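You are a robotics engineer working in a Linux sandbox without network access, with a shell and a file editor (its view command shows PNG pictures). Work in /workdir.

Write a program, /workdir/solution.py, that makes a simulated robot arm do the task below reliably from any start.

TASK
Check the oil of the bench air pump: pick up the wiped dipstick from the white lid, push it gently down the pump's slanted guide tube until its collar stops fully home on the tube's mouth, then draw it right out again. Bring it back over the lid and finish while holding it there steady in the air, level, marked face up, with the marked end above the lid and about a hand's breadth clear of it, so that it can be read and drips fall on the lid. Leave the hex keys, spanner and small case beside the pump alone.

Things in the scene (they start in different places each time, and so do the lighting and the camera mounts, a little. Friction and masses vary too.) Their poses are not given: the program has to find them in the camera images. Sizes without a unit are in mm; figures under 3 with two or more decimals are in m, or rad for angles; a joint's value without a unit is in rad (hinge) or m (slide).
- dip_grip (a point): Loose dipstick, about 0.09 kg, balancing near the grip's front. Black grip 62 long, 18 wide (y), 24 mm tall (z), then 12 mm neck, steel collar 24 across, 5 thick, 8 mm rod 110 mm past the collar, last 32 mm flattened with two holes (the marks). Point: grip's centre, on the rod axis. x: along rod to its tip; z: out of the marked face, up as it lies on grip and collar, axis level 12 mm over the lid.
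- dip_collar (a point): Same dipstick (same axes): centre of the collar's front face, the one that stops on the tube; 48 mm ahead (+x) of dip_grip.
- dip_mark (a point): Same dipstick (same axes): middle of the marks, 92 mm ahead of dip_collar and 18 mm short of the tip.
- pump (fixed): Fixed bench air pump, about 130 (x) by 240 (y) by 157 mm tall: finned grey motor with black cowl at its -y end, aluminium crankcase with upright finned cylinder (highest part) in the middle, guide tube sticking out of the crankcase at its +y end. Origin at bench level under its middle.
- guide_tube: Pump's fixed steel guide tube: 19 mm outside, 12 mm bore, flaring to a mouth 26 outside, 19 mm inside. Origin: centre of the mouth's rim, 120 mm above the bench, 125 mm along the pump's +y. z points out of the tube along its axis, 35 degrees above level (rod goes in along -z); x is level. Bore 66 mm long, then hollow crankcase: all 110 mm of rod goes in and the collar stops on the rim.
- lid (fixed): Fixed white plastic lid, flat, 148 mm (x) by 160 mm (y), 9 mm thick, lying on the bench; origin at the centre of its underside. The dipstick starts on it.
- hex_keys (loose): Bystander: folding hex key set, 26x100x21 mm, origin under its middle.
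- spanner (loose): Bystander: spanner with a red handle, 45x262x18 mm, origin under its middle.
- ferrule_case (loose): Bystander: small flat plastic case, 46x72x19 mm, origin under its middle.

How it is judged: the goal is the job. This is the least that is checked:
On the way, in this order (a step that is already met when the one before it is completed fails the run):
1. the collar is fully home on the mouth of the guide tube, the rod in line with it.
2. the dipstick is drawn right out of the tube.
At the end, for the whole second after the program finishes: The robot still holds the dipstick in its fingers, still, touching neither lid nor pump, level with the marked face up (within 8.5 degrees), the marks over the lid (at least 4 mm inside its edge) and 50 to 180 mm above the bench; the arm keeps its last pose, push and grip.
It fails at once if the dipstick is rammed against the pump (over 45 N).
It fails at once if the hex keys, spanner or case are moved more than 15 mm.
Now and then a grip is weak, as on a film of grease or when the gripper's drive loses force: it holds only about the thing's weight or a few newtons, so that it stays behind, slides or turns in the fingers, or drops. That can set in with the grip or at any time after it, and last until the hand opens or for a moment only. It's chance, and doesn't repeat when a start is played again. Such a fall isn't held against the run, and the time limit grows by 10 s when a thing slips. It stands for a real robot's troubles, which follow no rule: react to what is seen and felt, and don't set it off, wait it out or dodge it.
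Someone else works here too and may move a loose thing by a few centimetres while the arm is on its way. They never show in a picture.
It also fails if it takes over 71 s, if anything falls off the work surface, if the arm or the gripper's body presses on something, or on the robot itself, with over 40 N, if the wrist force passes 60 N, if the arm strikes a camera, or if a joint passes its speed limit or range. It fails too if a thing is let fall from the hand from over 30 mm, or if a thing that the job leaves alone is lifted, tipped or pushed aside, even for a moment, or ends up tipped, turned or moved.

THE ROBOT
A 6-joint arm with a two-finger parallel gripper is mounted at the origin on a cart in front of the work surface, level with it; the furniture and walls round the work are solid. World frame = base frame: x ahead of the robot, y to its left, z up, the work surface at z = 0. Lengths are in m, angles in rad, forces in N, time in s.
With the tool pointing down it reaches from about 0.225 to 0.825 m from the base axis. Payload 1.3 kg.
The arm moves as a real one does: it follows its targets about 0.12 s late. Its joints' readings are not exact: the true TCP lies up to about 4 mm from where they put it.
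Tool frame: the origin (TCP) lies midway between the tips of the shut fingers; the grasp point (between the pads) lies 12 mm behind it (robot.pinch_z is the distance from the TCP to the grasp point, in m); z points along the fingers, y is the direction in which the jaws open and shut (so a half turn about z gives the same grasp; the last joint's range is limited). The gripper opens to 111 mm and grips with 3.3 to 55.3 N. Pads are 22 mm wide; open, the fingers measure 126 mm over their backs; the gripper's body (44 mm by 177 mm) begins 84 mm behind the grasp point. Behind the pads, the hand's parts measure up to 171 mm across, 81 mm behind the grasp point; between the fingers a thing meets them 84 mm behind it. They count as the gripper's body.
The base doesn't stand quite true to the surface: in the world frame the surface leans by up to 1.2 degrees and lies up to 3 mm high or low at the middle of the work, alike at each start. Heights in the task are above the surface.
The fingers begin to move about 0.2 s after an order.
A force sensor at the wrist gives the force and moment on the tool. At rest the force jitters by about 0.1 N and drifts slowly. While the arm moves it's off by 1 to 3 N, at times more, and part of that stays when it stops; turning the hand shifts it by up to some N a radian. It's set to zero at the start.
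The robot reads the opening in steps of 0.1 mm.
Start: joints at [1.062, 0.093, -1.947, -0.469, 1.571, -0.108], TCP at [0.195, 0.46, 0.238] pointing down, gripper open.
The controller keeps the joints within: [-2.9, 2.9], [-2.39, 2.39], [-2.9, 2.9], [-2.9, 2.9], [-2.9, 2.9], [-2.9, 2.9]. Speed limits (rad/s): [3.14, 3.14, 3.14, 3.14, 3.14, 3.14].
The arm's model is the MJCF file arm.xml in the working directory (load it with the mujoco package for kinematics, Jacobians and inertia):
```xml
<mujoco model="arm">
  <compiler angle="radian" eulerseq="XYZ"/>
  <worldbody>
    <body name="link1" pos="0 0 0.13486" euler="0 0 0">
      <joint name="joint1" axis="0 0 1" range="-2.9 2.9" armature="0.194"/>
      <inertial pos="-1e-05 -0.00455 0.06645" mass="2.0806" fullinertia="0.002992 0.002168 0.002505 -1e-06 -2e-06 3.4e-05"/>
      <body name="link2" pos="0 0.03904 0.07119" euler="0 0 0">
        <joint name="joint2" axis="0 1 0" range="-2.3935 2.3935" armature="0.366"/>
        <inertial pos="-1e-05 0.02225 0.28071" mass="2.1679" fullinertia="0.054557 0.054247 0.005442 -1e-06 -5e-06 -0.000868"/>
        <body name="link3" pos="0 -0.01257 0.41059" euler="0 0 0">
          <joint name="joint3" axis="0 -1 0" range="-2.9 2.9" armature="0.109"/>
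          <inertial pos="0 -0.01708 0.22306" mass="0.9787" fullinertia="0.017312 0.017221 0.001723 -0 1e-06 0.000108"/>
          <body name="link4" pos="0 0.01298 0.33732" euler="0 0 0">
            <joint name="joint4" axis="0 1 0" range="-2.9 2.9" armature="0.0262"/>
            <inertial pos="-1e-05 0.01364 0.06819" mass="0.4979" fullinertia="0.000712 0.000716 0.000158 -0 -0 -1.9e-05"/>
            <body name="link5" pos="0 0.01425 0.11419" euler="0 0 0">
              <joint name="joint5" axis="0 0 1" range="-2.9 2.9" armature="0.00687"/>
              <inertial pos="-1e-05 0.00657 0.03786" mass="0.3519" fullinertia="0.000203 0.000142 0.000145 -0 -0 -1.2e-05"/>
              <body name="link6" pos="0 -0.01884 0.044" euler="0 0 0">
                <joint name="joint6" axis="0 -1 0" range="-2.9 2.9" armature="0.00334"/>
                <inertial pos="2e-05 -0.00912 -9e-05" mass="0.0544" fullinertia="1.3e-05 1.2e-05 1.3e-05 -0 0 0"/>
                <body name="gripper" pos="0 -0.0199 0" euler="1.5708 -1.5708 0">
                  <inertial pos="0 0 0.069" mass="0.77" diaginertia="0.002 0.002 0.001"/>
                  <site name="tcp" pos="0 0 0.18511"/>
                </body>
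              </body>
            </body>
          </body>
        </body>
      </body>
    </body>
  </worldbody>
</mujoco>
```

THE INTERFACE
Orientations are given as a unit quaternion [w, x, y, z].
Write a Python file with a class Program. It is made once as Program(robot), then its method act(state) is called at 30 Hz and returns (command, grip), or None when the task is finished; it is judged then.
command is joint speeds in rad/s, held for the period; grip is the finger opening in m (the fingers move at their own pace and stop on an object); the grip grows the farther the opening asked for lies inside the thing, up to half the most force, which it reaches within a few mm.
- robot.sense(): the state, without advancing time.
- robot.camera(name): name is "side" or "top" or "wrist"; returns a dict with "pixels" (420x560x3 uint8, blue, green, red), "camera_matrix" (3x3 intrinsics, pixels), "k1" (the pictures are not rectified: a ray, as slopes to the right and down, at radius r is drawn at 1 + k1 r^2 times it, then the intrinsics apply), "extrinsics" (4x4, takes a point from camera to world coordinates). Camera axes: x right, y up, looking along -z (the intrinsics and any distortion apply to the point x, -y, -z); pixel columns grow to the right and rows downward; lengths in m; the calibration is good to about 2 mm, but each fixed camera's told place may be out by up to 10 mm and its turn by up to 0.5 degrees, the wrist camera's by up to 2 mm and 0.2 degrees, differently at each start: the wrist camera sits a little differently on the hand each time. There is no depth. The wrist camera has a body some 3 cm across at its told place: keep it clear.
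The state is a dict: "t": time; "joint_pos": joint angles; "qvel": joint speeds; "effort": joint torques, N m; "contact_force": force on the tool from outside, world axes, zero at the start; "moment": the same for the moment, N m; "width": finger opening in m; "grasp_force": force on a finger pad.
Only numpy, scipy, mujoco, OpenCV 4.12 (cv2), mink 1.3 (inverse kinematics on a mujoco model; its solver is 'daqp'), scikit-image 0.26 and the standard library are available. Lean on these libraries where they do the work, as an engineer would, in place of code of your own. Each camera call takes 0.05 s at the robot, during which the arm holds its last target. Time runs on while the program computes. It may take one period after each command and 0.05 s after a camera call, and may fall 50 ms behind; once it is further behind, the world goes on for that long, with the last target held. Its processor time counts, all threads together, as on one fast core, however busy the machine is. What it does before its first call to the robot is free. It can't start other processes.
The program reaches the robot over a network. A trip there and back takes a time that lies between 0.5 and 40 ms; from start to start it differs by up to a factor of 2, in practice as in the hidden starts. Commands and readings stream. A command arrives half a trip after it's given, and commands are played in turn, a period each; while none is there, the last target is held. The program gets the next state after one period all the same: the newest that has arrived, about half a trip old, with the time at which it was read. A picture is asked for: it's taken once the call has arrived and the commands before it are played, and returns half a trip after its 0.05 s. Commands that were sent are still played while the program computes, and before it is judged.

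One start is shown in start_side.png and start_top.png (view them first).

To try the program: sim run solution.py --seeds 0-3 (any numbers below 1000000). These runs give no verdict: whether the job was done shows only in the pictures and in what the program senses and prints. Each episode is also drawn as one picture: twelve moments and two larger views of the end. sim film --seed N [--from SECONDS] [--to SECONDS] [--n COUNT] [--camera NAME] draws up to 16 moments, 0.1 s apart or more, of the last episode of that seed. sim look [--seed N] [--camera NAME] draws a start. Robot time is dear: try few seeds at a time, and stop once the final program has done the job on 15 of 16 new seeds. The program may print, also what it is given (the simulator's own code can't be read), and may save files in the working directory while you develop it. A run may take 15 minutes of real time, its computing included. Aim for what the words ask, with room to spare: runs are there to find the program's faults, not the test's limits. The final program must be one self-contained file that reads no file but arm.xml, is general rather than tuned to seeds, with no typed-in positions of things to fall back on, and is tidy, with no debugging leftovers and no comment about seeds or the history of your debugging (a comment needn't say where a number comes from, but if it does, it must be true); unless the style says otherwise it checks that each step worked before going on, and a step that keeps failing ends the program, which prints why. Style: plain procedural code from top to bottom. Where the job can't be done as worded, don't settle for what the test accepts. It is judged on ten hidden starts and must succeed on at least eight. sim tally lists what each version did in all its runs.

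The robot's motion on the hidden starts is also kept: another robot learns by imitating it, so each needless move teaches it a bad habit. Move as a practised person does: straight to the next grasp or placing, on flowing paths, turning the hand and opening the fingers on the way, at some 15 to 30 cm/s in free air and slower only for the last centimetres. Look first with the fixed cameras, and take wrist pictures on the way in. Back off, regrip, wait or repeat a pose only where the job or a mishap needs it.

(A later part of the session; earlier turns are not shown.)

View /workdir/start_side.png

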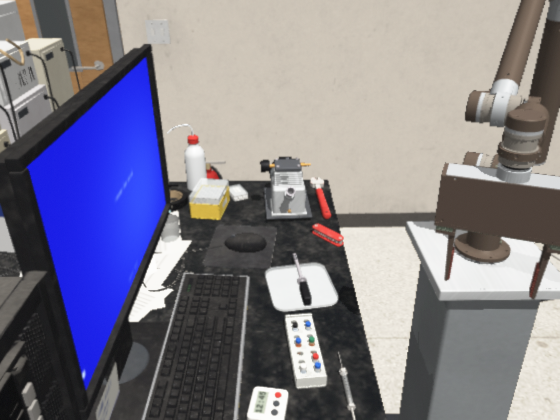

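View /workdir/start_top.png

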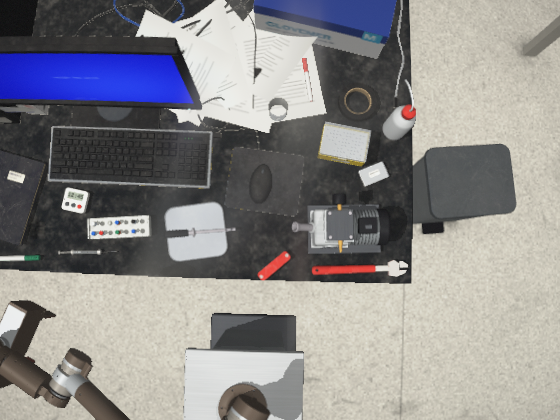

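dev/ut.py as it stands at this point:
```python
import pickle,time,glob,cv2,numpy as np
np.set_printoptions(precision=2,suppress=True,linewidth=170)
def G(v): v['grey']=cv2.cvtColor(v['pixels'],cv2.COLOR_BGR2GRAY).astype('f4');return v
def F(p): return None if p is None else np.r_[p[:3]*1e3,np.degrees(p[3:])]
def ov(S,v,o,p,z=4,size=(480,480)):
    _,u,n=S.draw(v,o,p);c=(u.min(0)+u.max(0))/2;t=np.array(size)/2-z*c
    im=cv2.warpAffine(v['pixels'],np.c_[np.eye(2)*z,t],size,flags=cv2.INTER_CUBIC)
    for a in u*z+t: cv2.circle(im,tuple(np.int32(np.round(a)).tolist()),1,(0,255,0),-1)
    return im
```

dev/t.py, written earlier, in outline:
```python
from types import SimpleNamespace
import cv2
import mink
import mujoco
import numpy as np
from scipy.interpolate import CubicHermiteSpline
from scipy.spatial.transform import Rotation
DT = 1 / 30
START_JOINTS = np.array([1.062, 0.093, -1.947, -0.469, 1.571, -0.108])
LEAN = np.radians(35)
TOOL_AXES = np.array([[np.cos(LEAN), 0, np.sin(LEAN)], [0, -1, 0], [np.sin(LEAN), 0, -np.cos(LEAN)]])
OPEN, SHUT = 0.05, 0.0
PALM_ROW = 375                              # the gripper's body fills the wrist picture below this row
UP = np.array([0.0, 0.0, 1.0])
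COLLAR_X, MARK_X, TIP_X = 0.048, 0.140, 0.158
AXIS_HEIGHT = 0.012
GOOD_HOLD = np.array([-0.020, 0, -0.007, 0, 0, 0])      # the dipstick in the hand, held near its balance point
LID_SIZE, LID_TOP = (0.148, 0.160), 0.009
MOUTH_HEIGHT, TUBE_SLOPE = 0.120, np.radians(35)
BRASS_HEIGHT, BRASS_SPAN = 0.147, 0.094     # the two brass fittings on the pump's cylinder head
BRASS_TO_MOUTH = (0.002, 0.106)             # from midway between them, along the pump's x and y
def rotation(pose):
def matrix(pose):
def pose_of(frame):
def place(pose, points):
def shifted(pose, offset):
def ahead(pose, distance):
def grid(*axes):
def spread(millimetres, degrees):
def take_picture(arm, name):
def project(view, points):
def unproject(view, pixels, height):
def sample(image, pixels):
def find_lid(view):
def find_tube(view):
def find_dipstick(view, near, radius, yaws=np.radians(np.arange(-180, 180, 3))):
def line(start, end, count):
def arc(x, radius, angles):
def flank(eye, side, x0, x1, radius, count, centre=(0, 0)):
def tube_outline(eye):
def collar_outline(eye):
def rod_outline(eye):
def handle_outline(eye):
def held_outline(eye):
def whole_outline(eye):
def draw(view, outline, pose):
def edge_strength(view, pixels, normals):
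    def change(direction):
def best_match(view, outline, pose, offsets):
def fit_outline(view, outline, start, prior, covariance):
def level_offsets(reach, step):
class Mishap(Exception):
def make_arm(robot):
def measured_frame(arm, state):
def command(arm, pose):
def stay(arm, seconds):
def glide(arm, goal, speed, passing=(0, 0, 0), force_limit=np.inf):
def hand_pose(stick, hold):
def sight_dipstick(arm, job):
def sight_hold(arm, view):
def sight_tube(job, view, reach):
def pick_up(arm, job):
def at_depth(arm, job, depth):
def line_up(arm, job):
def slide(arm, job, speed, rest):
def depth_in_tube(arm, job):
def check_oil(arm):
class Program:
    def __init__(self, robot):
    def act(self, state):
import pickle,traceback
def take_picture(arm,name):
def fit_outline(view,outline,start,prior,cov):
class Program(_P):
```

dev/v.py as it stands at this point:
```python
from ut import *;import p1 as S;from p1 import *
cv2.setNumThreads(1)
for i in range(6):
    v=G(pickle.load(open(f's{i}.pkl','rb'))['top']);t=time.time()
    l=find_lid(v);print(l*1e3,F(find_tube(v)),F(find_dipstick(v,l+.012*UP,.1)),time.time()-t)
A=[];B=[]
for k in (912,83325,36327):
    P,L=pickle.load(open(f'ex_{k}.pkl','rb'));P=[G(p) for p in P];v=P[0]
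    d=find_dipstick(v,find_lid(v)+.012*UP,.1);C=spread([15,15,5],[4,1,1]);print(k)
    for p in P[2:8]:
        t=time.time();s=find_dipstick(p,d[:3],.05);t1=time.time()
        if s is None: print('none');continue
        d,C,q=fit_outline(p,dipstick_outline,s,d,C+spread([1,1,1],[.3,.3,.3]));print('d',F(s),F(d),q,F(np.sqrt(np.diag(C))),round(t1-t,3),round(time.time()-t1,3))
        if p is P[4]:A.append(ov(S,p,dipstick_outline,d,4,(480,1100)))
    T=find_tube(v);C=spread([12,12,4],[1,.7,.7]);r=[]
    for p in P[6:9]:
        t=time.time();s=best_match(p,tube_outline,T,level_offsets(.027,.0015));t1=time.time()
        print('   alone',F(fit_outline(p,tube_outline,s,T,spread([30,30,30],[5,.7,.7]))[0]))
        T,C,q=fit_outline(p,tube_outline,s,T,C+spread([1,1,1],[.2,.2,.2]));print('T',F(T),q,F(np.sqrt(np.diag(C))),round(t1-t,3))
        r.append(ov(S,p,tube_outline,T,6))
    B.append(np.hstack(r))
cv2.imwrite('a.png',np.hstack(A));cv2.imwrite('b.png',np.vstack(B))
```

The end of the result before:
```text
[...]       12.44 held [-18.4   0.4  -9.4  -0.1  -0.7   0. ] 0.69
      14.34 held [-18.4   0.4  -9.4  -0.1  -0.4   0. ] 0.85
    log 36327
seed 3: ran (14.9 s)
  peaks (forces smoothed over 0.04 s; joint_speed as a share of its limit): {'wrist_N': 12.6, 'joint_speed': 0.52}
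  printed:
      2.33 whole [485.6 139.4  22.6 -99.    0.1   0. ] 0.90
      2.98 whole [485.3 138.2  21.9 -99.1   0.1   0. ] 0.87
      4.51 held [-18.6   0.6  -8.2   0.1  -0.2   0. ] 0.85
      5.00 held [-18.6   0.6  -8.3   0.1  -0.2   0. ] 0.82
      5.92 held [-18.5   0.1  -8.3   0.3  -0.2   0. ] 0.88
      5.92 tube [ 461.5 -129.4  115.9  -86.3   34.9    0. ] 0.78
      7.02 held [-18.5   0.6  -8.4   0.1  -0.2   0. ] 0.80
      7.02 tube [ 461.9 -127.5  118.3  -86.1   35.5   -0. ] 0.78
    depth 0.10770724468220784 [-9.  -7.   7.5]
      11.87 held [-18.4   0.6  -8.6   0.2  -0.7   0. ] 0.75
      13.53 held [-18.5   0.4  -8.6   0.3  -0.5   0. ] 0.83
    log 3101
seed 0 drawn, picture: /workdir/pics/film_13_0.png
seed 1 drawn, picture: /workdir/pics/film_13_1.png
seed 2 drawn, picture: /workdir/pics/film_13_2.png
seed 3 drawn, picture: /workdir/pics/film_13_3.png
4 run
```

```bash
cd /workdir/dev; cat > show.py <<'E'
import sys;from ut import *;import t as S
np.set_printoptions(precision=1,suppress=True,linewidth=190)
L=pickle.load(open(f'r_{sys.argv[1]}.pkl','rb'));ims=[]
for p in L['pics']:
    im=p['pixels'].copy()
    for f in L['fits']:
        if f[0]==p['i']:
            for u in S.draw(dict(p,extrinsics=f[1]),getattr(S,f[2]),f[3])[1]: cv2.circle(im,tuple(np.int32(u.round()).tolist()),0,(0,255,0),-1)
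    cv2.putText(im,'%.2f'%p['t'],(5,410),0,.7,(0,255,255),2);ims.append(im)
if len(sys.argv)>5: ims=ims[int(sys.argv[5]):]
ims=ims[:12]
while len(ims)%3: ims.append(ims[0]*0)
cv2.imwrite('a.png',np.vstack([np.hstack(ims[i:i+3]) for i in range(0,len(ims),3)]))
if len(sys.argv)>2:
    class R: pinch_z=.0115
    arm=S.make_arm(R);T=([np.zeros(6)]+[f[3] for f in L['fits'] if f[2]=='tube_outline'])[-1];Rt=S.rotation(T);r=None
    for st,p,g in L['log'][::int(sys.argv[4])]:
        if float(sys.argv[2])<=st['t']<=float(sys.argv[3]):
            if r is None:r=st
            m=S.pose_of(S.measured_frame(arm,st))
            print('%.2f'%st['t'],(p[:3]-T[:3])@Rt*1e3,(m[:3]-T[:3])@Rt*1e3,np.degrees(m-p)[3:],'F',(st['contact_force']-r['contact_force'])@Rt,'M',(st['moment']-r['moment'])@Rt*100,'%.1f %.1f'%(st['width']*1e3,st['grasp_force']))
E
python show.py 3101 3.3 5.1 2;python show.py 36327 7.2 12.5 3; python show.py 3101 7 12 3
```

View /workdir/dev/a.png

```text
Traceback (most recent call last):
  File "/workdir/dev/show.py", line 16, in <module>
    arm=S.make_arm(R);T=([np.zeros(6)]+[f[3] for f in L['fits'] if f[2]=='tube_outline'])[-1];Rt=S.rotation(T);r=None
  File "/workdir/dev/t.py", line 300, in make_arm
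    joints = mink.Configuration(mujoco.MjModel.from_xml_path("arm.xml"), START_JOINTS)
                                ~~~~~~~~~~~~~~~~~~~~~~~~~~~~^^^^^^^^^^^
ValueError: ParseXML: Error opening file 'arm.xml'
Traceback (most recent call last):
  File "/workdir/dev/show.py", line 16, in <module>
    arm=S.make_arm(R);T=([np.zeros(6)]+[f[3] for f in L['fits'] if f[2]=='tube_outline'])[-1];Rt=S.rotation(T);r=None
  File "/workdir/dev/t.py", line 300, in make_arm
    joints = mink.Configuration(mujoco.MjModel.from_xml_path("arm.xml"), START_JOINTS)
                                ~~~~~~~~~~~~~~~~~~~~~~~~~~~~^^^^^^^^^^^
ValueError: ParseXML: Error opening file 'arm.xml'
Traceback (most recent call last):
  File "/workdir/dev/show.py", line 16, in <module>
    arm=S.make_arm(R);T=([np.zeros(6)]+[f[3] for f in L['fits'] if f[2]=='tube_outline'])[-1];Rt=S.rotation(T);r=None
  File "/workdir/dev/t.py", line 300, in make_arm
    joints = mink.Configuration(mujoco.MjModel.from_xml_path("arm.xml"), START_JOINTS)
                                ~~~~~~~~~~~~~~~~~~~~~~~~~~~~^^^^^^^^^^^
ValueError: ParseXML: Error opening file 'arm.xml'
```

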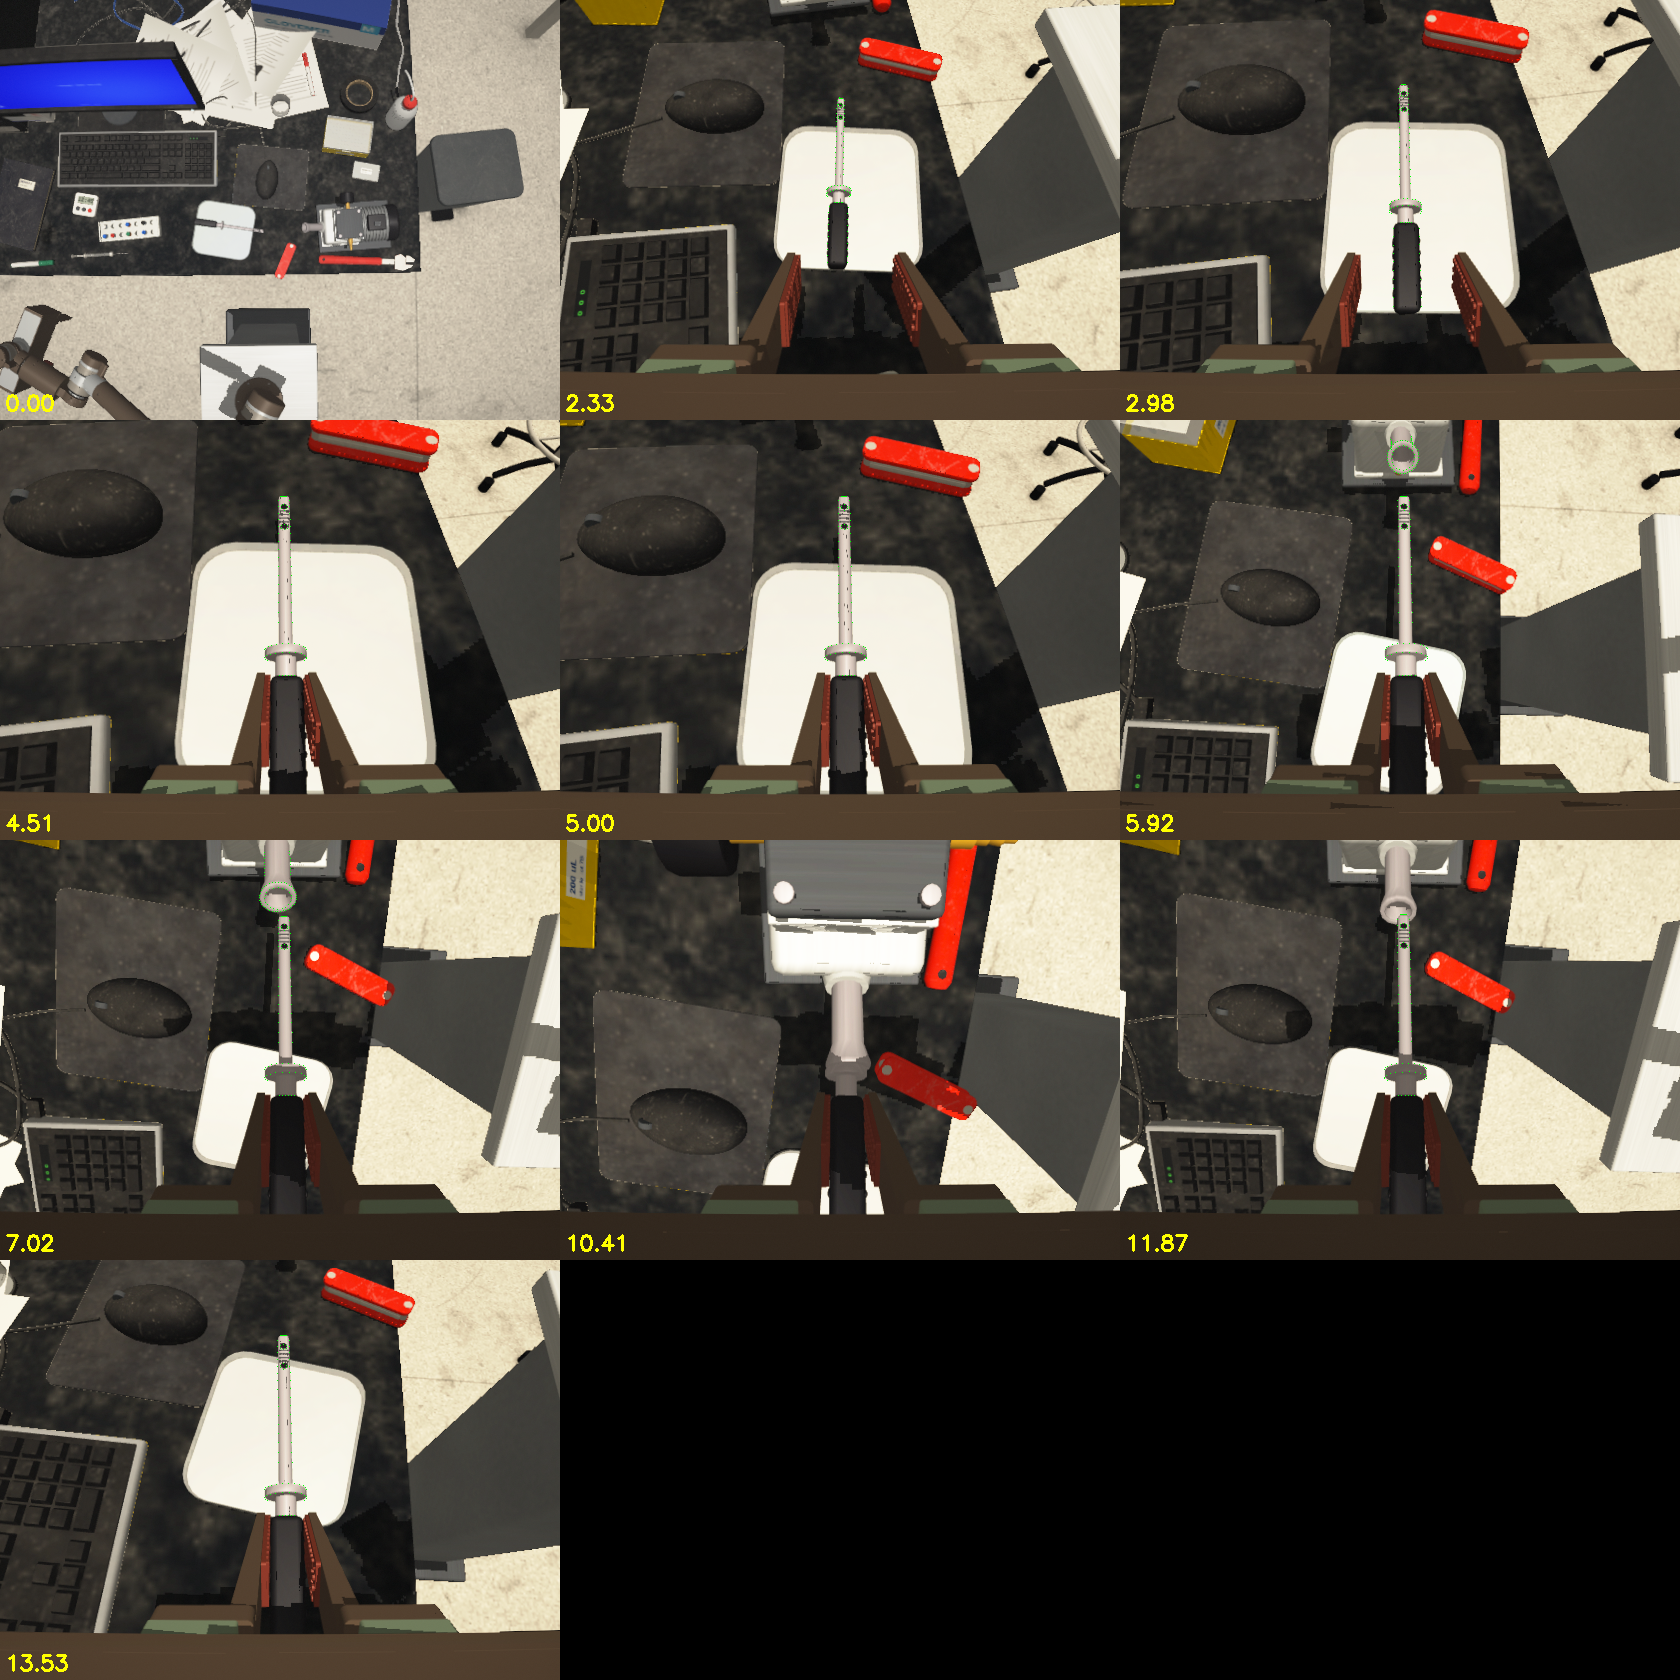

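```bash
cd /workdir/dev; ln -s ../arm.xml .; python show.py 3101 3.3 5.1 2;python show.py 36327 6.9 12.5 3; python show.py 3101 6.5 12 3
```

```text
3.31 [-166.7   39.8 -207.7] [-179.8   42.  -203.6] [-0.1  0.1  0.1] F [0. 0. 0.] M [0. 0. 0.] 50.0 0.0
3.38 [-162.1   39.1 -209.3] [-174.2   41.2 -205.3] [-0.1  0.1  0.1] F [-0.1 -0.4 -0.3] M [ 1.9 -1.5  1.2] 50.0 0.0
3.44 [-157.9   38.5 -210.8] [-169.1   40.3 -207.2] [-0.   0.1  0.1] F [-0.8 -1.2 -0.4] M [1.4 0.4 0.6] 50.0 0.0
3.51 [-154.2   38.  -212. ] [-164.1   39.5 -208.8] [-0.  0.  0.] F [-1.  -0.5 -0.1] M [ 1.6 -0.5  1.6] 50.0 0.0
3.58 [-151.1   37.6 -213. ] [-159.7   38.8 -210.3] [-0.  0.  0.] F [-0.9 -0.9 -0.4] M [ 1.1 -0.4  0.8] 50.0 0.0
3.64 [-148.8   37.2 -213.8] [-155.8   38.2 -211.6] [-0.  0.  0.] F [-0.2  0.1 -0. ] M [ 1.2 -0.2  1. ] 50.0 0.0
3.71 [-147.3   37.  -214.3] [-152.5   37.7 -212.7] [-0.  0.  0.] F [-0.5 -0.  -0.6] M [ 1.3 -0.1  0.3] 50.0 0.0
3.77 [-146.8   37.  -214.4] [-150.    37.3 -213.5] [-0.  0.  0.] F [-0.5  0.1 -0.3] M [1.3 0.1 0.7] 50.0 0.0
3.84 [-146.8   37.  -214.4] [-148.2   37.  -214.1] [-0. -0.  0.] F [-0.4 -0.1 -0.4] M [ 0.9 -0.3  0.4] 50.0 0.0
3.91 [-146.8   37.  -214.4] [-147.4   36.9 -214.3] [-0. -0.  0.] F [-0.6 -0.2 -0.7] M [ 1.3 -0.1  0.4] 50.0 0.0
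3.98 [-146.8   37.  -214.4] [-147.2   37.  -214.4] [-0.  0.  0.] F [-0.5 -0.3 -0.2] M [ 1.3 -0.3  1.3] 50.0 0.0
4.04 [-146.8   37.  -214.4] [-147.2   37.1 -214.4] [0.  0.  0.1] F [-0.5 -0.1 -0.3] M [ 1.2 -0.4  0.5] 48.8 0.0
4.11 [-146.8   37.  -214.4] [-147.2   37.  -214.4] [0. 0. 0.] F [-0.5 -0.2 -0.5] M [ 0.9 -0.1  0.8] 41.3 0.0
4.17 [-146.8   37.  -214.4] [-147.1   37.  -214.4] [0. 0. 0.] F [-0.5 -0.2 -0.5] M [ 0.7 -0.1  1. ] 31.5 0.0
4.24 [-146.8   37.  -214.4] [-147.1   37.  -214.4] [0. 0. 0.] F [-0.6 -0.1 -0.6] M [ 1.2 -0.1  1.1] 21.1 0.0
4.31 [-146.8   37.  -214.4] [-147.1   37.  -214.5] [0. 0. 0.] F [-0.3  0.3 -0.6] M [4.7 3.6 7.7] 17.8 27.6
4.38 [-146.8   37.  -214.4] [-147.1   37.  -214.5] [0.  0.  0.1] F [-0.3 -0.1 -0.5] M [3.8 0.7 4.7] 17.8 27.6
4.44 [-146.8   37.  -214.4] [-147.1   37.  -214.5] [0. 0. 0.] F [-0.5 -0.3 -0.6] M [1.5 0.3 0.8] 17.8 27.6
4.51 [-147.    37.  -214.1] [-147.1   37.  -214.5] [0. 0. 0.] F [-0.5 -0.2 -0.5] M [2.1 1.1 2.7] 17.8 27.6
4.63 [-148.7   37.  -211.8] [-147.1   37.  -214.5] [0. 0. 0.] F [-0.4 -0.4 -0.7] M [2.1 0.8 2.3] 17.8 27.6
4.70 [-151.8   37.  -207.5] [-147.1   37.  -214.5] [0. 0. 0.] F [-0.8 -0.3 -0.5] M [2.4 1.1 2.1] 17.8 27.6
4.77 [-156.    37.  -201.6] [-147.    36.4 -214.3] [ 0.  -0.1 -0.1] F [-0.5  0.5 -1.1] M [ 9.5  5.  15.5] 17.8 27.6
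4.83 [-161.1   37.  -194.4] [-147.3   33.2 -212.8] [-0.  -0.3 -0.7] F [ 1.1 -1.1 -3.6] M [ 1.7 14.3 -2.6] 17.8 27.6
4.90 [-166.9   37.  -186.4] [-150.7   32.6 -207.5] [ 0.  -0.4 -0.7] F [ 0.1 -0.6 -2.4] M [ 5.  11.1  5.4] 17.8 27.6
4.97 [-173.    37.  -177.8] [-155.6   32.4 -200.6] [ 0.  -0.3 -0.7] F [ 0.7 -0.4 -1.7] M [ 4.5 10.6  4.3] 17.8 27.6
5.09 [-178.6   36.4 -168.5] [-166.1   33.5 -186.2] [-0.2 -0.5 -0.4] F [ 0.5 -0.4  0.2] M [2.9 3.2 2. ] 17.8 27.6
6.98 [-157.7    0.2   10.3] [-162.4    3.9   10.2] [-0.4 -2.9  0.1] F [0. 0. 0.] M [0. 0. 0.] 17.8 27.6
7.08 [-157.1    0.1   10.6] [-157.7    3.    12.5] [-0.3 -1.5  0.1] F [-0.2 -0.8 -0.5] M [ 1.1 -3.1  0.6] 17.8 27.6
7.18 [-157.1    0.1   10.6] [-154.3    2.3   13.9] [-0.2 -1.1  0.2] F [ 0.6 -0.4 -0.2] M [  0.5 -10.3   0. ] 17.8 27.6
7.28 [-156.9    0.1   10.6] [-156.     1.1   12. ] [-0.1 -0.3  0.1] F [-0.1 -0.9  0.1] M [-0.7 -1.9 -0.8] 17.8 27.6
7.44 [-154.6   -0.    10.2] [-157.3    0.4   10.8] [-0.2  0.2 -0. ] F [ 0.  -0.6 -0.5] M [ 1.2 -3.4  0.8] 17.8 27.6
7.54 [-150.5   -0.2    9.6] [-155.9    0.3   11. ] [-0.1 -0.   0.1] F [-0.2 -0.7 -0.8] M [ 1.  -3.3  0.8] 17.8 27.6
7.64 [-146.    -0.3    9.2] [-154.1   -0.3   10.3] [0.  0.1 0.1] F [-0.2 -0.4 -0.6] M [ 0.2 -2.1 -0. ] 17.8 27.6
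7.74 [-142.1   -0.3    9.1] [-151.    -0.6   10. ] [0.1 0.2 0.2] F [ 0.2 -0.7 -1.1] M [ 0.3 -1.9 -0. ] 17.8 27.6
7.84 [-138.6   -0.3    9.1] [-146.7   -0.6   10.7] [0.2 0.1 0.3] F [ 1.4 -1.2 -0.6] M [ 1.  -3.3  0. ] 17.8 27.6
7.94 [-135.1   -0.3    9.1] [-142.6   -0.4   11.9] [ 0.3 -0.1  0.4] F [ 0.3 -1.  -0.7] M [ 0.2 -3.  -0.3] 17.8 27.6
8.04 [-131.6   -0.3    9.1] [-138.6   -0.    12.2] [ 0.3 -0.2  0.5] F [-0.6 -0.9 -0.7] M [ 1.3 -3.1  1. ] 17.8 27.6
8.14 [-128.1   -0.3    9.1] [-134.5   -0.3   11. ] [ 0.2 -0.2  0.3] F [-0.3 -0.8 -0.4] M [ 0.4 -3.1  0.5] 17.8 27.6
8.24 [-124.6   -0.3    9.1] [-130.8   -0.3   10.3] [ 0.1 -0.1  0.2] F [-0.1 -0.8 -1. ] M [ 1.1 -3.   0.7] 17.8 27.6
8.34 [-121.1   -0.3    9.1] [-126.6   -0.1   10.3] [ 0.1 -0.3  0.2] F [-0.6 -0.8 -0.3] M [ -0.2 -10.3  -0.5] 17.8 27.6
8.44 [-116.5   -0.3    9.1] [-123.1    0.2   10.3] [ 0.1 -0.3  0.2] F [0.1 0.  0.4] M [ -0.3 -21.5  -0.5] 17.8 27.6
8.54 [-110.6   -0.3    9.1] [-119.     0.2   10.2] [ 0.1 -0.3  0.2] F [-0.7 -0.1  0.2] M [ -0.3 -30.9  -0.2] 17.8 27.6
8.64 [-103.1   -0.3    9.1] [-114.1    0.2   10.2] [ 0.1 -0.2  0.2] F [-0.1  0.3  1.1] M [ -0.2 -37.   -0.5] 17.8 27.6
8.74 [-95.1  -0.3   9.1] [-107.6    0.2   10.2] [ 0.1 -0.2  0.2] F [-0.5  0.1  0.5] M [ -0.2 -44.1  -0.6] 17.8 27.6
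8.84 [-87.1  -0.3   9.1] [-99.9   0.2  10.1] [ 0.1 -0.2  0.2] F [-0.3 -1.3  2.7] M [  0.2 -51.3  -1. ] 17.8 27.6
8.94 [-79.1  -0.3   9.1] [-92.    0.3  10.2] [ 0.1 -0.2  0.2] F [-0.5 -1.1  2.1] M [  0.2 -57.6  -0.7] 17.8 27.6
9.04 [-71.1  -0.3   9.2] [-84.    0.3  10.2] [ 0.1 -0.2  0.2] F [-0.7 -0.8  3.1] M [ -0.8 -64.3  -1.5] 17.8 27.6
9.14 [-63.1  -0.3   9.4] [-76.1   0.3  10.2] [ 0.1 -0.2  0.2] F [-0.3  0.1  3.2] M [ -1.1 -68.9  -1.8] 17.8 27.6
9.24 [-55.1  -0.3   9.4] [-68.2   0.3  10.4] [ 0.1 -0.2  0.2] F [-1.2 -0.6  2.9] M [ -2.3 -73.6  -3.4] 17.8 27.6
9.34 [-47.7  -0.3   9.9] [-60.2   0.3  10.5] [ 0.1 -0.2  0.2] F [-2.  -0.7  4.5] M [ -4.2 -78.3  -5.9] 17.8 27.6
9.44 [-42.3  -0.2  10.5] [-52.4   0.3  10.6] [ 0.1 -0.1  0.2] F [-1.4 -0.   4.6] M [ -3.7 -81.4  -3.7] 17.8 27.6
9.54 [-38.9  -0.2  11. ] [-46.    0.2  10.9] [ 0.  -0.1  0.1] F [-0.3 -0.2  4.1] M [ -1.1 -77.1  -0.1] 17.8 27.6
9.64 [-37.   -0.1  11.7] [-41.5   0.   11. ] [ 0.  -0.   0.1] F [-0.5  0.   4.8] M [ -0.7 -74.1  -1. ] 17.8 27.6
9.74 [-35.5  -0.   12.2] [-38.7  -0.1  11.2] [0. 0. 0.] F [-0.7 -0.2  3.9] M [ -0.5 -67.5  -0.1] 17.8 27.6
9.84 [-34.    0.   12.5] [-37.1  -0.3  11.3] [ 0.   0.1 -0. ] F [-0.8 -0.6  3.6] M [  0.1 -59.5  -0.4] 17.8 27.6
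9.94 [-32.5   0.   12.7] [-35.6  -0.4  11.4] [-0.   0.1 -0.1] F [-0.3 -0.7  3.2] M [ -0.2 -53.7   0.2] 17.8 27.6
10.04 [-31.    0.   12.9] [-34.2  -0.5  11.5] [-0.   0.2 -0.1] F [-1.1 -0.9  2.9] M [ -0.  -48.1  -0.8] 17.8 27.6
10.14 [-29.5   0.   13. ] [-33.2  -0.4  11.6] [-0.   0.3 -0.1] F [-1.8 -1.6  3. ] M [-17.  -34.  -14.6] 17.8 27.6
10.24 [-28.   -0.1  13.4] [-33.1   0.   11.7] [0.1 0.4 0.1] F [-3.7 -2.2  4.2] M [-26.3  -8.5 -22.8] 17.8 27.6
10.34 [-26.5  -0.2  13.9] [-33.2   0.2  11.5] [0.4 0.2 0.2] F [-3.7 -1.8  4.6] M [-19.5 -22.6 -20.3] 17.8 27.6
10.44 [-25.   -0.5  14.7] [-33.2   0.1  11.4] [0.6 0.2 0.3] F [-4.8 -2.7  5.5] M [-35.9 -18.8 -36.6] 17.8 27.6
10.54 [-24.5  -0.6  15. ] [-33.1   0.1  11.5] [0.7 0.4 0.3] F [-6.4 -3.7  6.1] M [-50.2  -5.1 -51.7] 17.8 27.6
10.64 [-24.5  -0.6  15. ] [-33.1   0.1  11.6] [0.7 0.6 0.4] F [-7.6 -4.4  7.3] M [-63.8  -6.4 -65.3] 17.8 27.6
10.74 [-24.5  -0.6  15. ] [-33.1   0.2  11.6] [0.7 0.7 0.4] F [-7.9 -4.8  7.4] M [-66.5  -6.2 -68.2] 17.8 27.6
10.84 [-24.5  -0.6  15. ] [-33.1   0.1  11.6] [0.7 0.7 0.4] F [-7.8 -4.6  7.6] M [-67.4  -7.  -68.8] 17.8 27.6
11.01 [-25.8  -1.   15.9] [-33.1   0.1  11.6] [0.7 0.7 0.4] F [-7.9 -4.6  7.8] M [-66.3  -6.6 -68.3] 17.8 27.6
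11.11 [-31.2  -1.7  17.3] [-33.1   0.1  11.6] [0.7 0.7 0.4] F [-7.9 -4.6  7.7] M [-67.1  -6.6 -68.5] 17.8 27.6
11.21 [-40.3  -1.9  18.4] [-33.1  -0.1  11.8] [0.7 0.6 0.3] F [-5.3  0.8  5.3] M [19.7 -5.8  5.9] 17.8 27.6
11.31 [-50.3  -1.5  18.8] [-33.4  -2.9  12. ] [ 1.1 -0.1 -0.4] F [0.  3.5 1.7] M [ 70.8 -48.2  71.8] 17.8 27.6
11.41 [-60.3  -0.3  18.6] [-37.1  -2.8  14.8] [ 0.1  0.2 -0.7] F [ 3.   6.5 -0.6] M [112.4 -14.7 113. ] 17.8 27.7
11.51 [-70.3   0.5  18.5] [-47.9  -2.7  14.2] [ 0.1  0.2 -0.8] F [ 0.4  3.2 -0.8] M [ 69.9 -15.7  73.5] 17.8 27.6
11.61 [-80.3   1.   18.4] [-58.   -2.3  14.3] [-0.2  0.1 -0.9] F [ 0.9  1.9 -1.6] M [ 48.9 -13.   62.6] 17.8 27.6
11.71 [-90.3   1.   18.4] [-70.   -1.8  14.6] [-0.4  0.2 -0.8] F [-0.3  0.5 -1.3] M [24.1 -0.9 33.8] 17.8 27.6
11.81 [-100.3    1.    18.4] [-82.   -1.5  14.9] [-0.4  0.3 -0.7] F [-0.2  0.2  0.2] M [ 8.6 -0.8 11.2] 17.8 27.6
11.91 [-110.3    1.    18.4] [-93.3  -1.1  15.5] [-0.3  0.3 -0.5] F [-0.4 -0.4 -0.7] M [ 0.9 -2.5  1.1] 17.8 27.6
12.01 [-120.3    1.    18.4] [-104.3   -0.4   16.3] [-0.2  0.4 -0.3] F [-0.2 -0.9 -0.2] M [ 0.8 -2.   0.7] 17.8 27.6
12.11 [-130.3    1.    18.4] [-114.8   -0.1   16.6] [-0.1  0.4 -0.2] F [ 0.2 -0.8 -1.6] M [1.7 5.2 0.7] 17.8 27.6
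12.21 [-140.3    1.    18.4] [-124.6   -0.    16.7] [-0.1  0.3 -0.2] F [ 0.4  0.5 -1.1] M [ 0.9 11.1  0.9] 17.8 27.6
12.31 [-150.3    1.    18.4] [-134.     0.6   17.9] [-0.   0.  -0.1] F [-0.2 -0.2 -0.6] M [ 0.8 -3.4  0.9] 17.8 27.6
12.41 [-160.3    1.    18.4] [-143.2    1.1   19. ] [ 0.  -0.3  0.1] F [-0.8 -0.9 -0.5] M [ 0.6 -3.3  0.6] 17.8 27.6
6.55 [-164.3   -0.3    1.5] [-176.5   -0.6   -7.1] [ 0.2 -5.6 -0.2] F [0. 0. 0.] M [0. 0. 0.] 17.8 27.6
6.65 [-159.4   -0.3    4.2] [-169.    -0.4   -1.7] [ 0.2 -4.7 -0.1] F [-0.6  1.1 -0.8] M [ 2.2 -4.7  1.6] 17.8 27.6
6.75 [-156.9   -0.3    5.5] [-159.9   -1.7    2.8] [-0.3 -3.2 -0.3] F [0.  1.5 0.9] M [  1.4 -12.9   0.2] 17.8 27.6
6.85 [-156.7   -0.3    5.6] [-154.7   -2.8    5.1] [-0.4 -1.8 -0.5] F [0.7 0.9 0.1] M [  5.9 -14.6   3.8] 17.8 27.6
6.95 [-156.7   -0.3    5.6] [-154.    -3.1    5. ] [-0.4 -0.8 -0.5] F [0.3 0.4 0.1] M [  0.8 -13.3   0.8] 17.8 27.6
7.11 [-156.1   -0.3    5.8] [-155.5   -2.5    4.1] [-0.2 -0.2 -0.4] F [0.3 0.9 0. ] M [ -0.  -12.6   0.1] 17.8 27.6
7.21 [-153.2   -0.4    6.6] [-156.2   -1.5    5. ] [-0.2 -0.3 -0.2] F [-0.   0.6  0.3] M [  0.7 -12.6   0.7] 17.8 27.6
7.31 [-149.    -0.5    7.6] [-155.7   -1.3    5.3] [-0.2 -0.1 -0.2] F [0.6 0.2 0.2] M [  0.3 -12.2  -0. ] 17.8 27.6
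7.41 [-144.7   -0.6    8.3] [-153.5   -0.7    7.5] [-0.  -0.   0.1] F [ 0.5  0.5 -0.3] M [ -0.2 -13.1  -0.9] 17.8 27.6
7.51 [-141.1   -0.6    8.4] [-148.9    0.4   11.5] [ 0.2 -0.4  0.5] F [0.3 1.4 0.4] M [  1.2 -14.    0.8] 17.8 27.6
7.61 [-137.6   -0.6    8.4] [-144.3    1.3   12.9] [ 0.3 -0.5  0.5] F [0.2 0.3 0.6] M [  0.5 -16.3  -0.3] 17.8 27.6
7.71 [-134.1   -0.6    8.4] [-141.     1.4   11.8] [ 0.3 -0.2  0.5] F [0.3 0.5 0.6] M [  0.3 -13.5  -0.3] 17.8 27.6
7.81 [-130.6   -0.6    8.4] [-136.6    0.4   10.4] [ 0.1 -0.2  0.2] F [ 1.  -0.1  1.2] M [ -0.3 -14.4  -0.2] 17.8 27.6
7.91 [-127.1   -0.6    8.4] [-132.9    0.     9.5] [ 0.1 -0.1  0.1] F [ 0.1 -0.   0.7] M [  0.3 -15.2  -0.6] 17.8 27.6
8.01 [-123.6   -0.6    8.4] [-129.3   -0.3    9. ] [ 0.  -0.1  0.1] F [0.2 0.4 0.5] M [ -0.3 -13.8  -0.2] 17.8 27.6
8.11 [-119.9   -0.6    8.4] [-125.7   -0.4    8.7] [ 0.  -0.1  0. ] F [0.1 0.7 1. ] M [ -0.1 -14.7  -0.2] 17.8 27.6
8.21 [-114.9   -0.6    8.4] [-122.1   -0.4    8.7] [ 0.  -0.1  0. ] F [ 0.7 -0.3  0.4] M [  0.2 -18.1  -0.3] 17.8 27.6
8.31 [-108.6   -0.6    8.4] [-117.7   -0.4    8.7] [ 0.  -0.1  0. ] F [-0.2  0.2  0.9] M [ -0.4 -19.5  -0.9] 17.8 27.6
8.41 [-100.8   -0.6    8.4] [-112.1   -0.4    8.7] [ 0.  -0.1  0.1] F [0.5 0.3 1.4] M [  0.2 -21.9   0.2] 17.8 27.6
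8.51 [-92.8  -0.6   8.4] [-105.    -0.4    8.7] [ 0.  -0.1  0. ] F [0.  1.  1.3] M [  0.2 -24.8  -0.8] 17.8 27.6
8.61 [-84.8  -0.6   8.4] [-97.1  -0.5   8.7] [ 0.  -0.1  0. ] F [0.1 0.7 1. ] M [ -0.7 -28.1  -0.2] 17.8 27.6
8.71 [-76.8  -0.6   8.4] [-89.1  -0.4   8.8] [ 0.  -0.1  0. ] F [0.2 0.8 0.8] M [ -0.8 -31.3  -0.9] 17.8 27.6
8.81 [-68.8  -0.6   8.4] [-81.1  -0.4   8.8] [ 0.  -0.1  0. ] F [0.1 0.2 1.9] M [ -1.  -35.4  -1.1] 17.8 27.6
8.91 [-60.8  -0.6   8.4] [-73.2  -0.4   8.8] [ 0.  -0.1  0. ] F [0.6 0.7 1.5] M [ -0.4 -38.3  -1.6] 17.8 27.6
9.01 [-52.8  -0.6   8.4] [-65.2  -0.4   8.8] [ 0.  -0.1  0. ] F [0.5 1.1 1.6] M [ -0.7 -41.9  -0.7] 17.8 27.6
9.11 [-46.1  -0.6   8.4] [-57.2  -0.4   8.9] [ 0.  -0.1  0. ] F [0.1 1.3 1.5] M [ -0.9 -44.1  -0.7] 17.8 27.6
9.21 [-41.6  -0.6   8.4] [-49.7  -0.5   8.8] [-0.  -0.1  0. ] F [-0.4  0.3  2.3] M [ -0.5 -48.8  -0.9] 17.8 27.6
9.31 [-38.8  -0.6   8.4] [-44.1  -0.5   8.9] [-0.  -0.1  0. ] F [ 0.2 -0.2  3.1] M [ -0.8 -51.4  -1.7] 17.8 27.6
9.41 [-37.2  -0.6   8.4] [-40.5  -0.4   8.9] [-0.  -0.1  0. ] F [-0.2 -0.   2.6] M [ -1.  -52.9  -1. ] 17.8 27.6
9.51 [-35.7  -0.6   8.4] [-38.3  -0.4   8.9] [ 0.  -0.1  0.1] F [-0.2  0.7  3. ] M [ -1.6 -54.9  -1.4] 17.8 27.6
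9.61 [-34.2  -0.6   8.4] [-36.7  -0.4   8.8] [-0.  -0.1  0.1] F [-0.3  0.1  3. ] M [ -2.5 -56.8  -2.1] 17.8 27.6
9.71 [-32.7  -0.6   8.4] [-35.1  -0.4   8.8] [ 0.  -0.1  0.1] F [-0.3  0.1  3.1] M [ -3.4 -58.6  -2.9] 17.8 27.6
9.81 [-31.2  -0.6   8.4] [-33.6  -0.4   8.8] [ 0.  -0.1  0.1] F [-0.4  0.3  3.2] M [ -2.9 -60.6  -3.1] 17.8 27.6
9.91 [-29.7  -0.6   8.5] [-32.1  -0.4   8.8] [ 0.  -0.1  0. ] F [-0.6  0.4  3.6] M [ -2.6 -62.2  -2.8] 17.8 27.6
10.01 [-28.7  -0.8   8.8] [-31.8  -0.2   8.6] [0.  0.1 0.1] F [-6.  -3.5  6.2] M [-65.9 -10.7 -60.5] 17.8 27.6
10.11 [-28.7  -0.8   8.8] [-31.8  -0.2   8.4] [ 0.1 -0.   0.1] F [-8.1 -5.5  7.7] M [-100.    -4.   -94.8] 17.8 27.6
10.21 [-28.7  -0.8   8.8] [-31.8  -0.2   8.4] [0.1 0.  0.2] F [-8.9 -5.9  8.2] M [-107.2    7.4 -101.1] 17.8 27.6
10.31 [-28.7  -0.8   8.8] [-31.8  -0.2   8.4] [ 0.1 -0.   0.2] F [-8.6 -6.   8.3] M [-107.6    5.8 -101.5] 17.8 27.6
10.41 [-29.1  -1.2   9.2] [-31.8  -0.2   8.4] [ 0.1 -0.   0.2] F [-8.6 -5.9  8.3] M [-108.1    4.7 -101.6] 17.8 27.6
10.57 [-33.1  -2.2  10.3] [-31.8  -0.2   8.4] [ 0.1 -0.   0.2] F [-8.8 -6.   8.2] M [-107.6    4.7 -102.3] 17.8 27.6
10.67 [-41.1  -3.1  11.3] [-31.8  -0.4   8.5] [0.2 0.  0.1] F [-4.3 -2.2  5.4] M [-44.9 -32.9 -46.8] 17.8 27.6
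10.77 [-51.1  -3.1  11.3] [-32.7  -3.1   9.4] [ 0.5  0.1 -0.3] F [3.4 0.8 2.1] M [ 15.7 -80.7  36.7] 17.8 27.6
10.87 [-61.1  -3.1  11.3] [-42.9  -3.2   9.5] [ 0.3  0.2 -0.2] F [1.2 2.1 1.9] M [ 33.9 -67.9  42.9] 17.8 27.6
10.97 [-71.1  -3.   11.4] [-53.6  -3.9   9.5] [ 0.2  0.2 -0.2] F [1.1 3.2 2.7] M [ 45.4 -74.7  56.8] 17.8 27.7
11.07 [-81.1  -2.7  11.5] [-64.7  -4.1   9.4] [ 0.2  0.2 -0.1] F [0.9 4.1 1.8] M [ 60.6 -72.6  73.6] 17.8 27.7
11.17 [-91.1  -2.6  11.5] [-75.3  -4.    9.4] [ 0.2  0.2 -0.2] F [1.2 3.4 1.2] M [ 53.2 -64.   69.3] 17.8 27.7
11.27 [-101.1   -2.6   11.5] [-85.6  -3.8   9.5] [ 0.1  0.2 -0.2] F [1.2 2.7 1. ] M [ 46.2 -55.   62.2] 17.8 27.7
11.37 [-111.1   -2.6   11.5] [-95.7  -3.7   9.6] [ 0.   0.2 -0.2] F [0.2 3.4 1.4] M [ 41.2 -46.5  57.3] 17.8 27.7
11.47 [-121.1   -2.6   11.5] [-105.8   -3.6    9.7] [-0.   0.2 -0.2] F [0.8 1.8 0.8] M [ 37.3 -37.2  53. ] 17.8 27.7
11.57 [-131.1   -2.6   11.5] [-115.8   -3.5    9.8] [-0.1  0.2 -0.2] F [-0.1  1.9  0.5] M [ 33.8 -28.6  49.3] 17.8 27.7
11.67 [-141.1   -2.6   11.5] [-125.8   -3.5    9.9] [-0.2  0.2 -0.2] F [1.  2.2 0.5] M [ 21.5 -21.3  33. ] 17.8 27.6
11.77 [-151.1   -2.6   11.5] [-135.1   -4.6    9.2] [-0.4  0.1 -0.5] F [ 0.8  0.  -0.1] M [ -0.6 -13.1  -1.3] 17.8 27.6
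11.87 [-161.2   -2.5   11.1] [-145.1   -3.9   10.2] [-0.3  0.1 -0.3] F [ 0.3  1.8 -0.5] M [  1.1 -14.    0.6] 17.8 27.6
```

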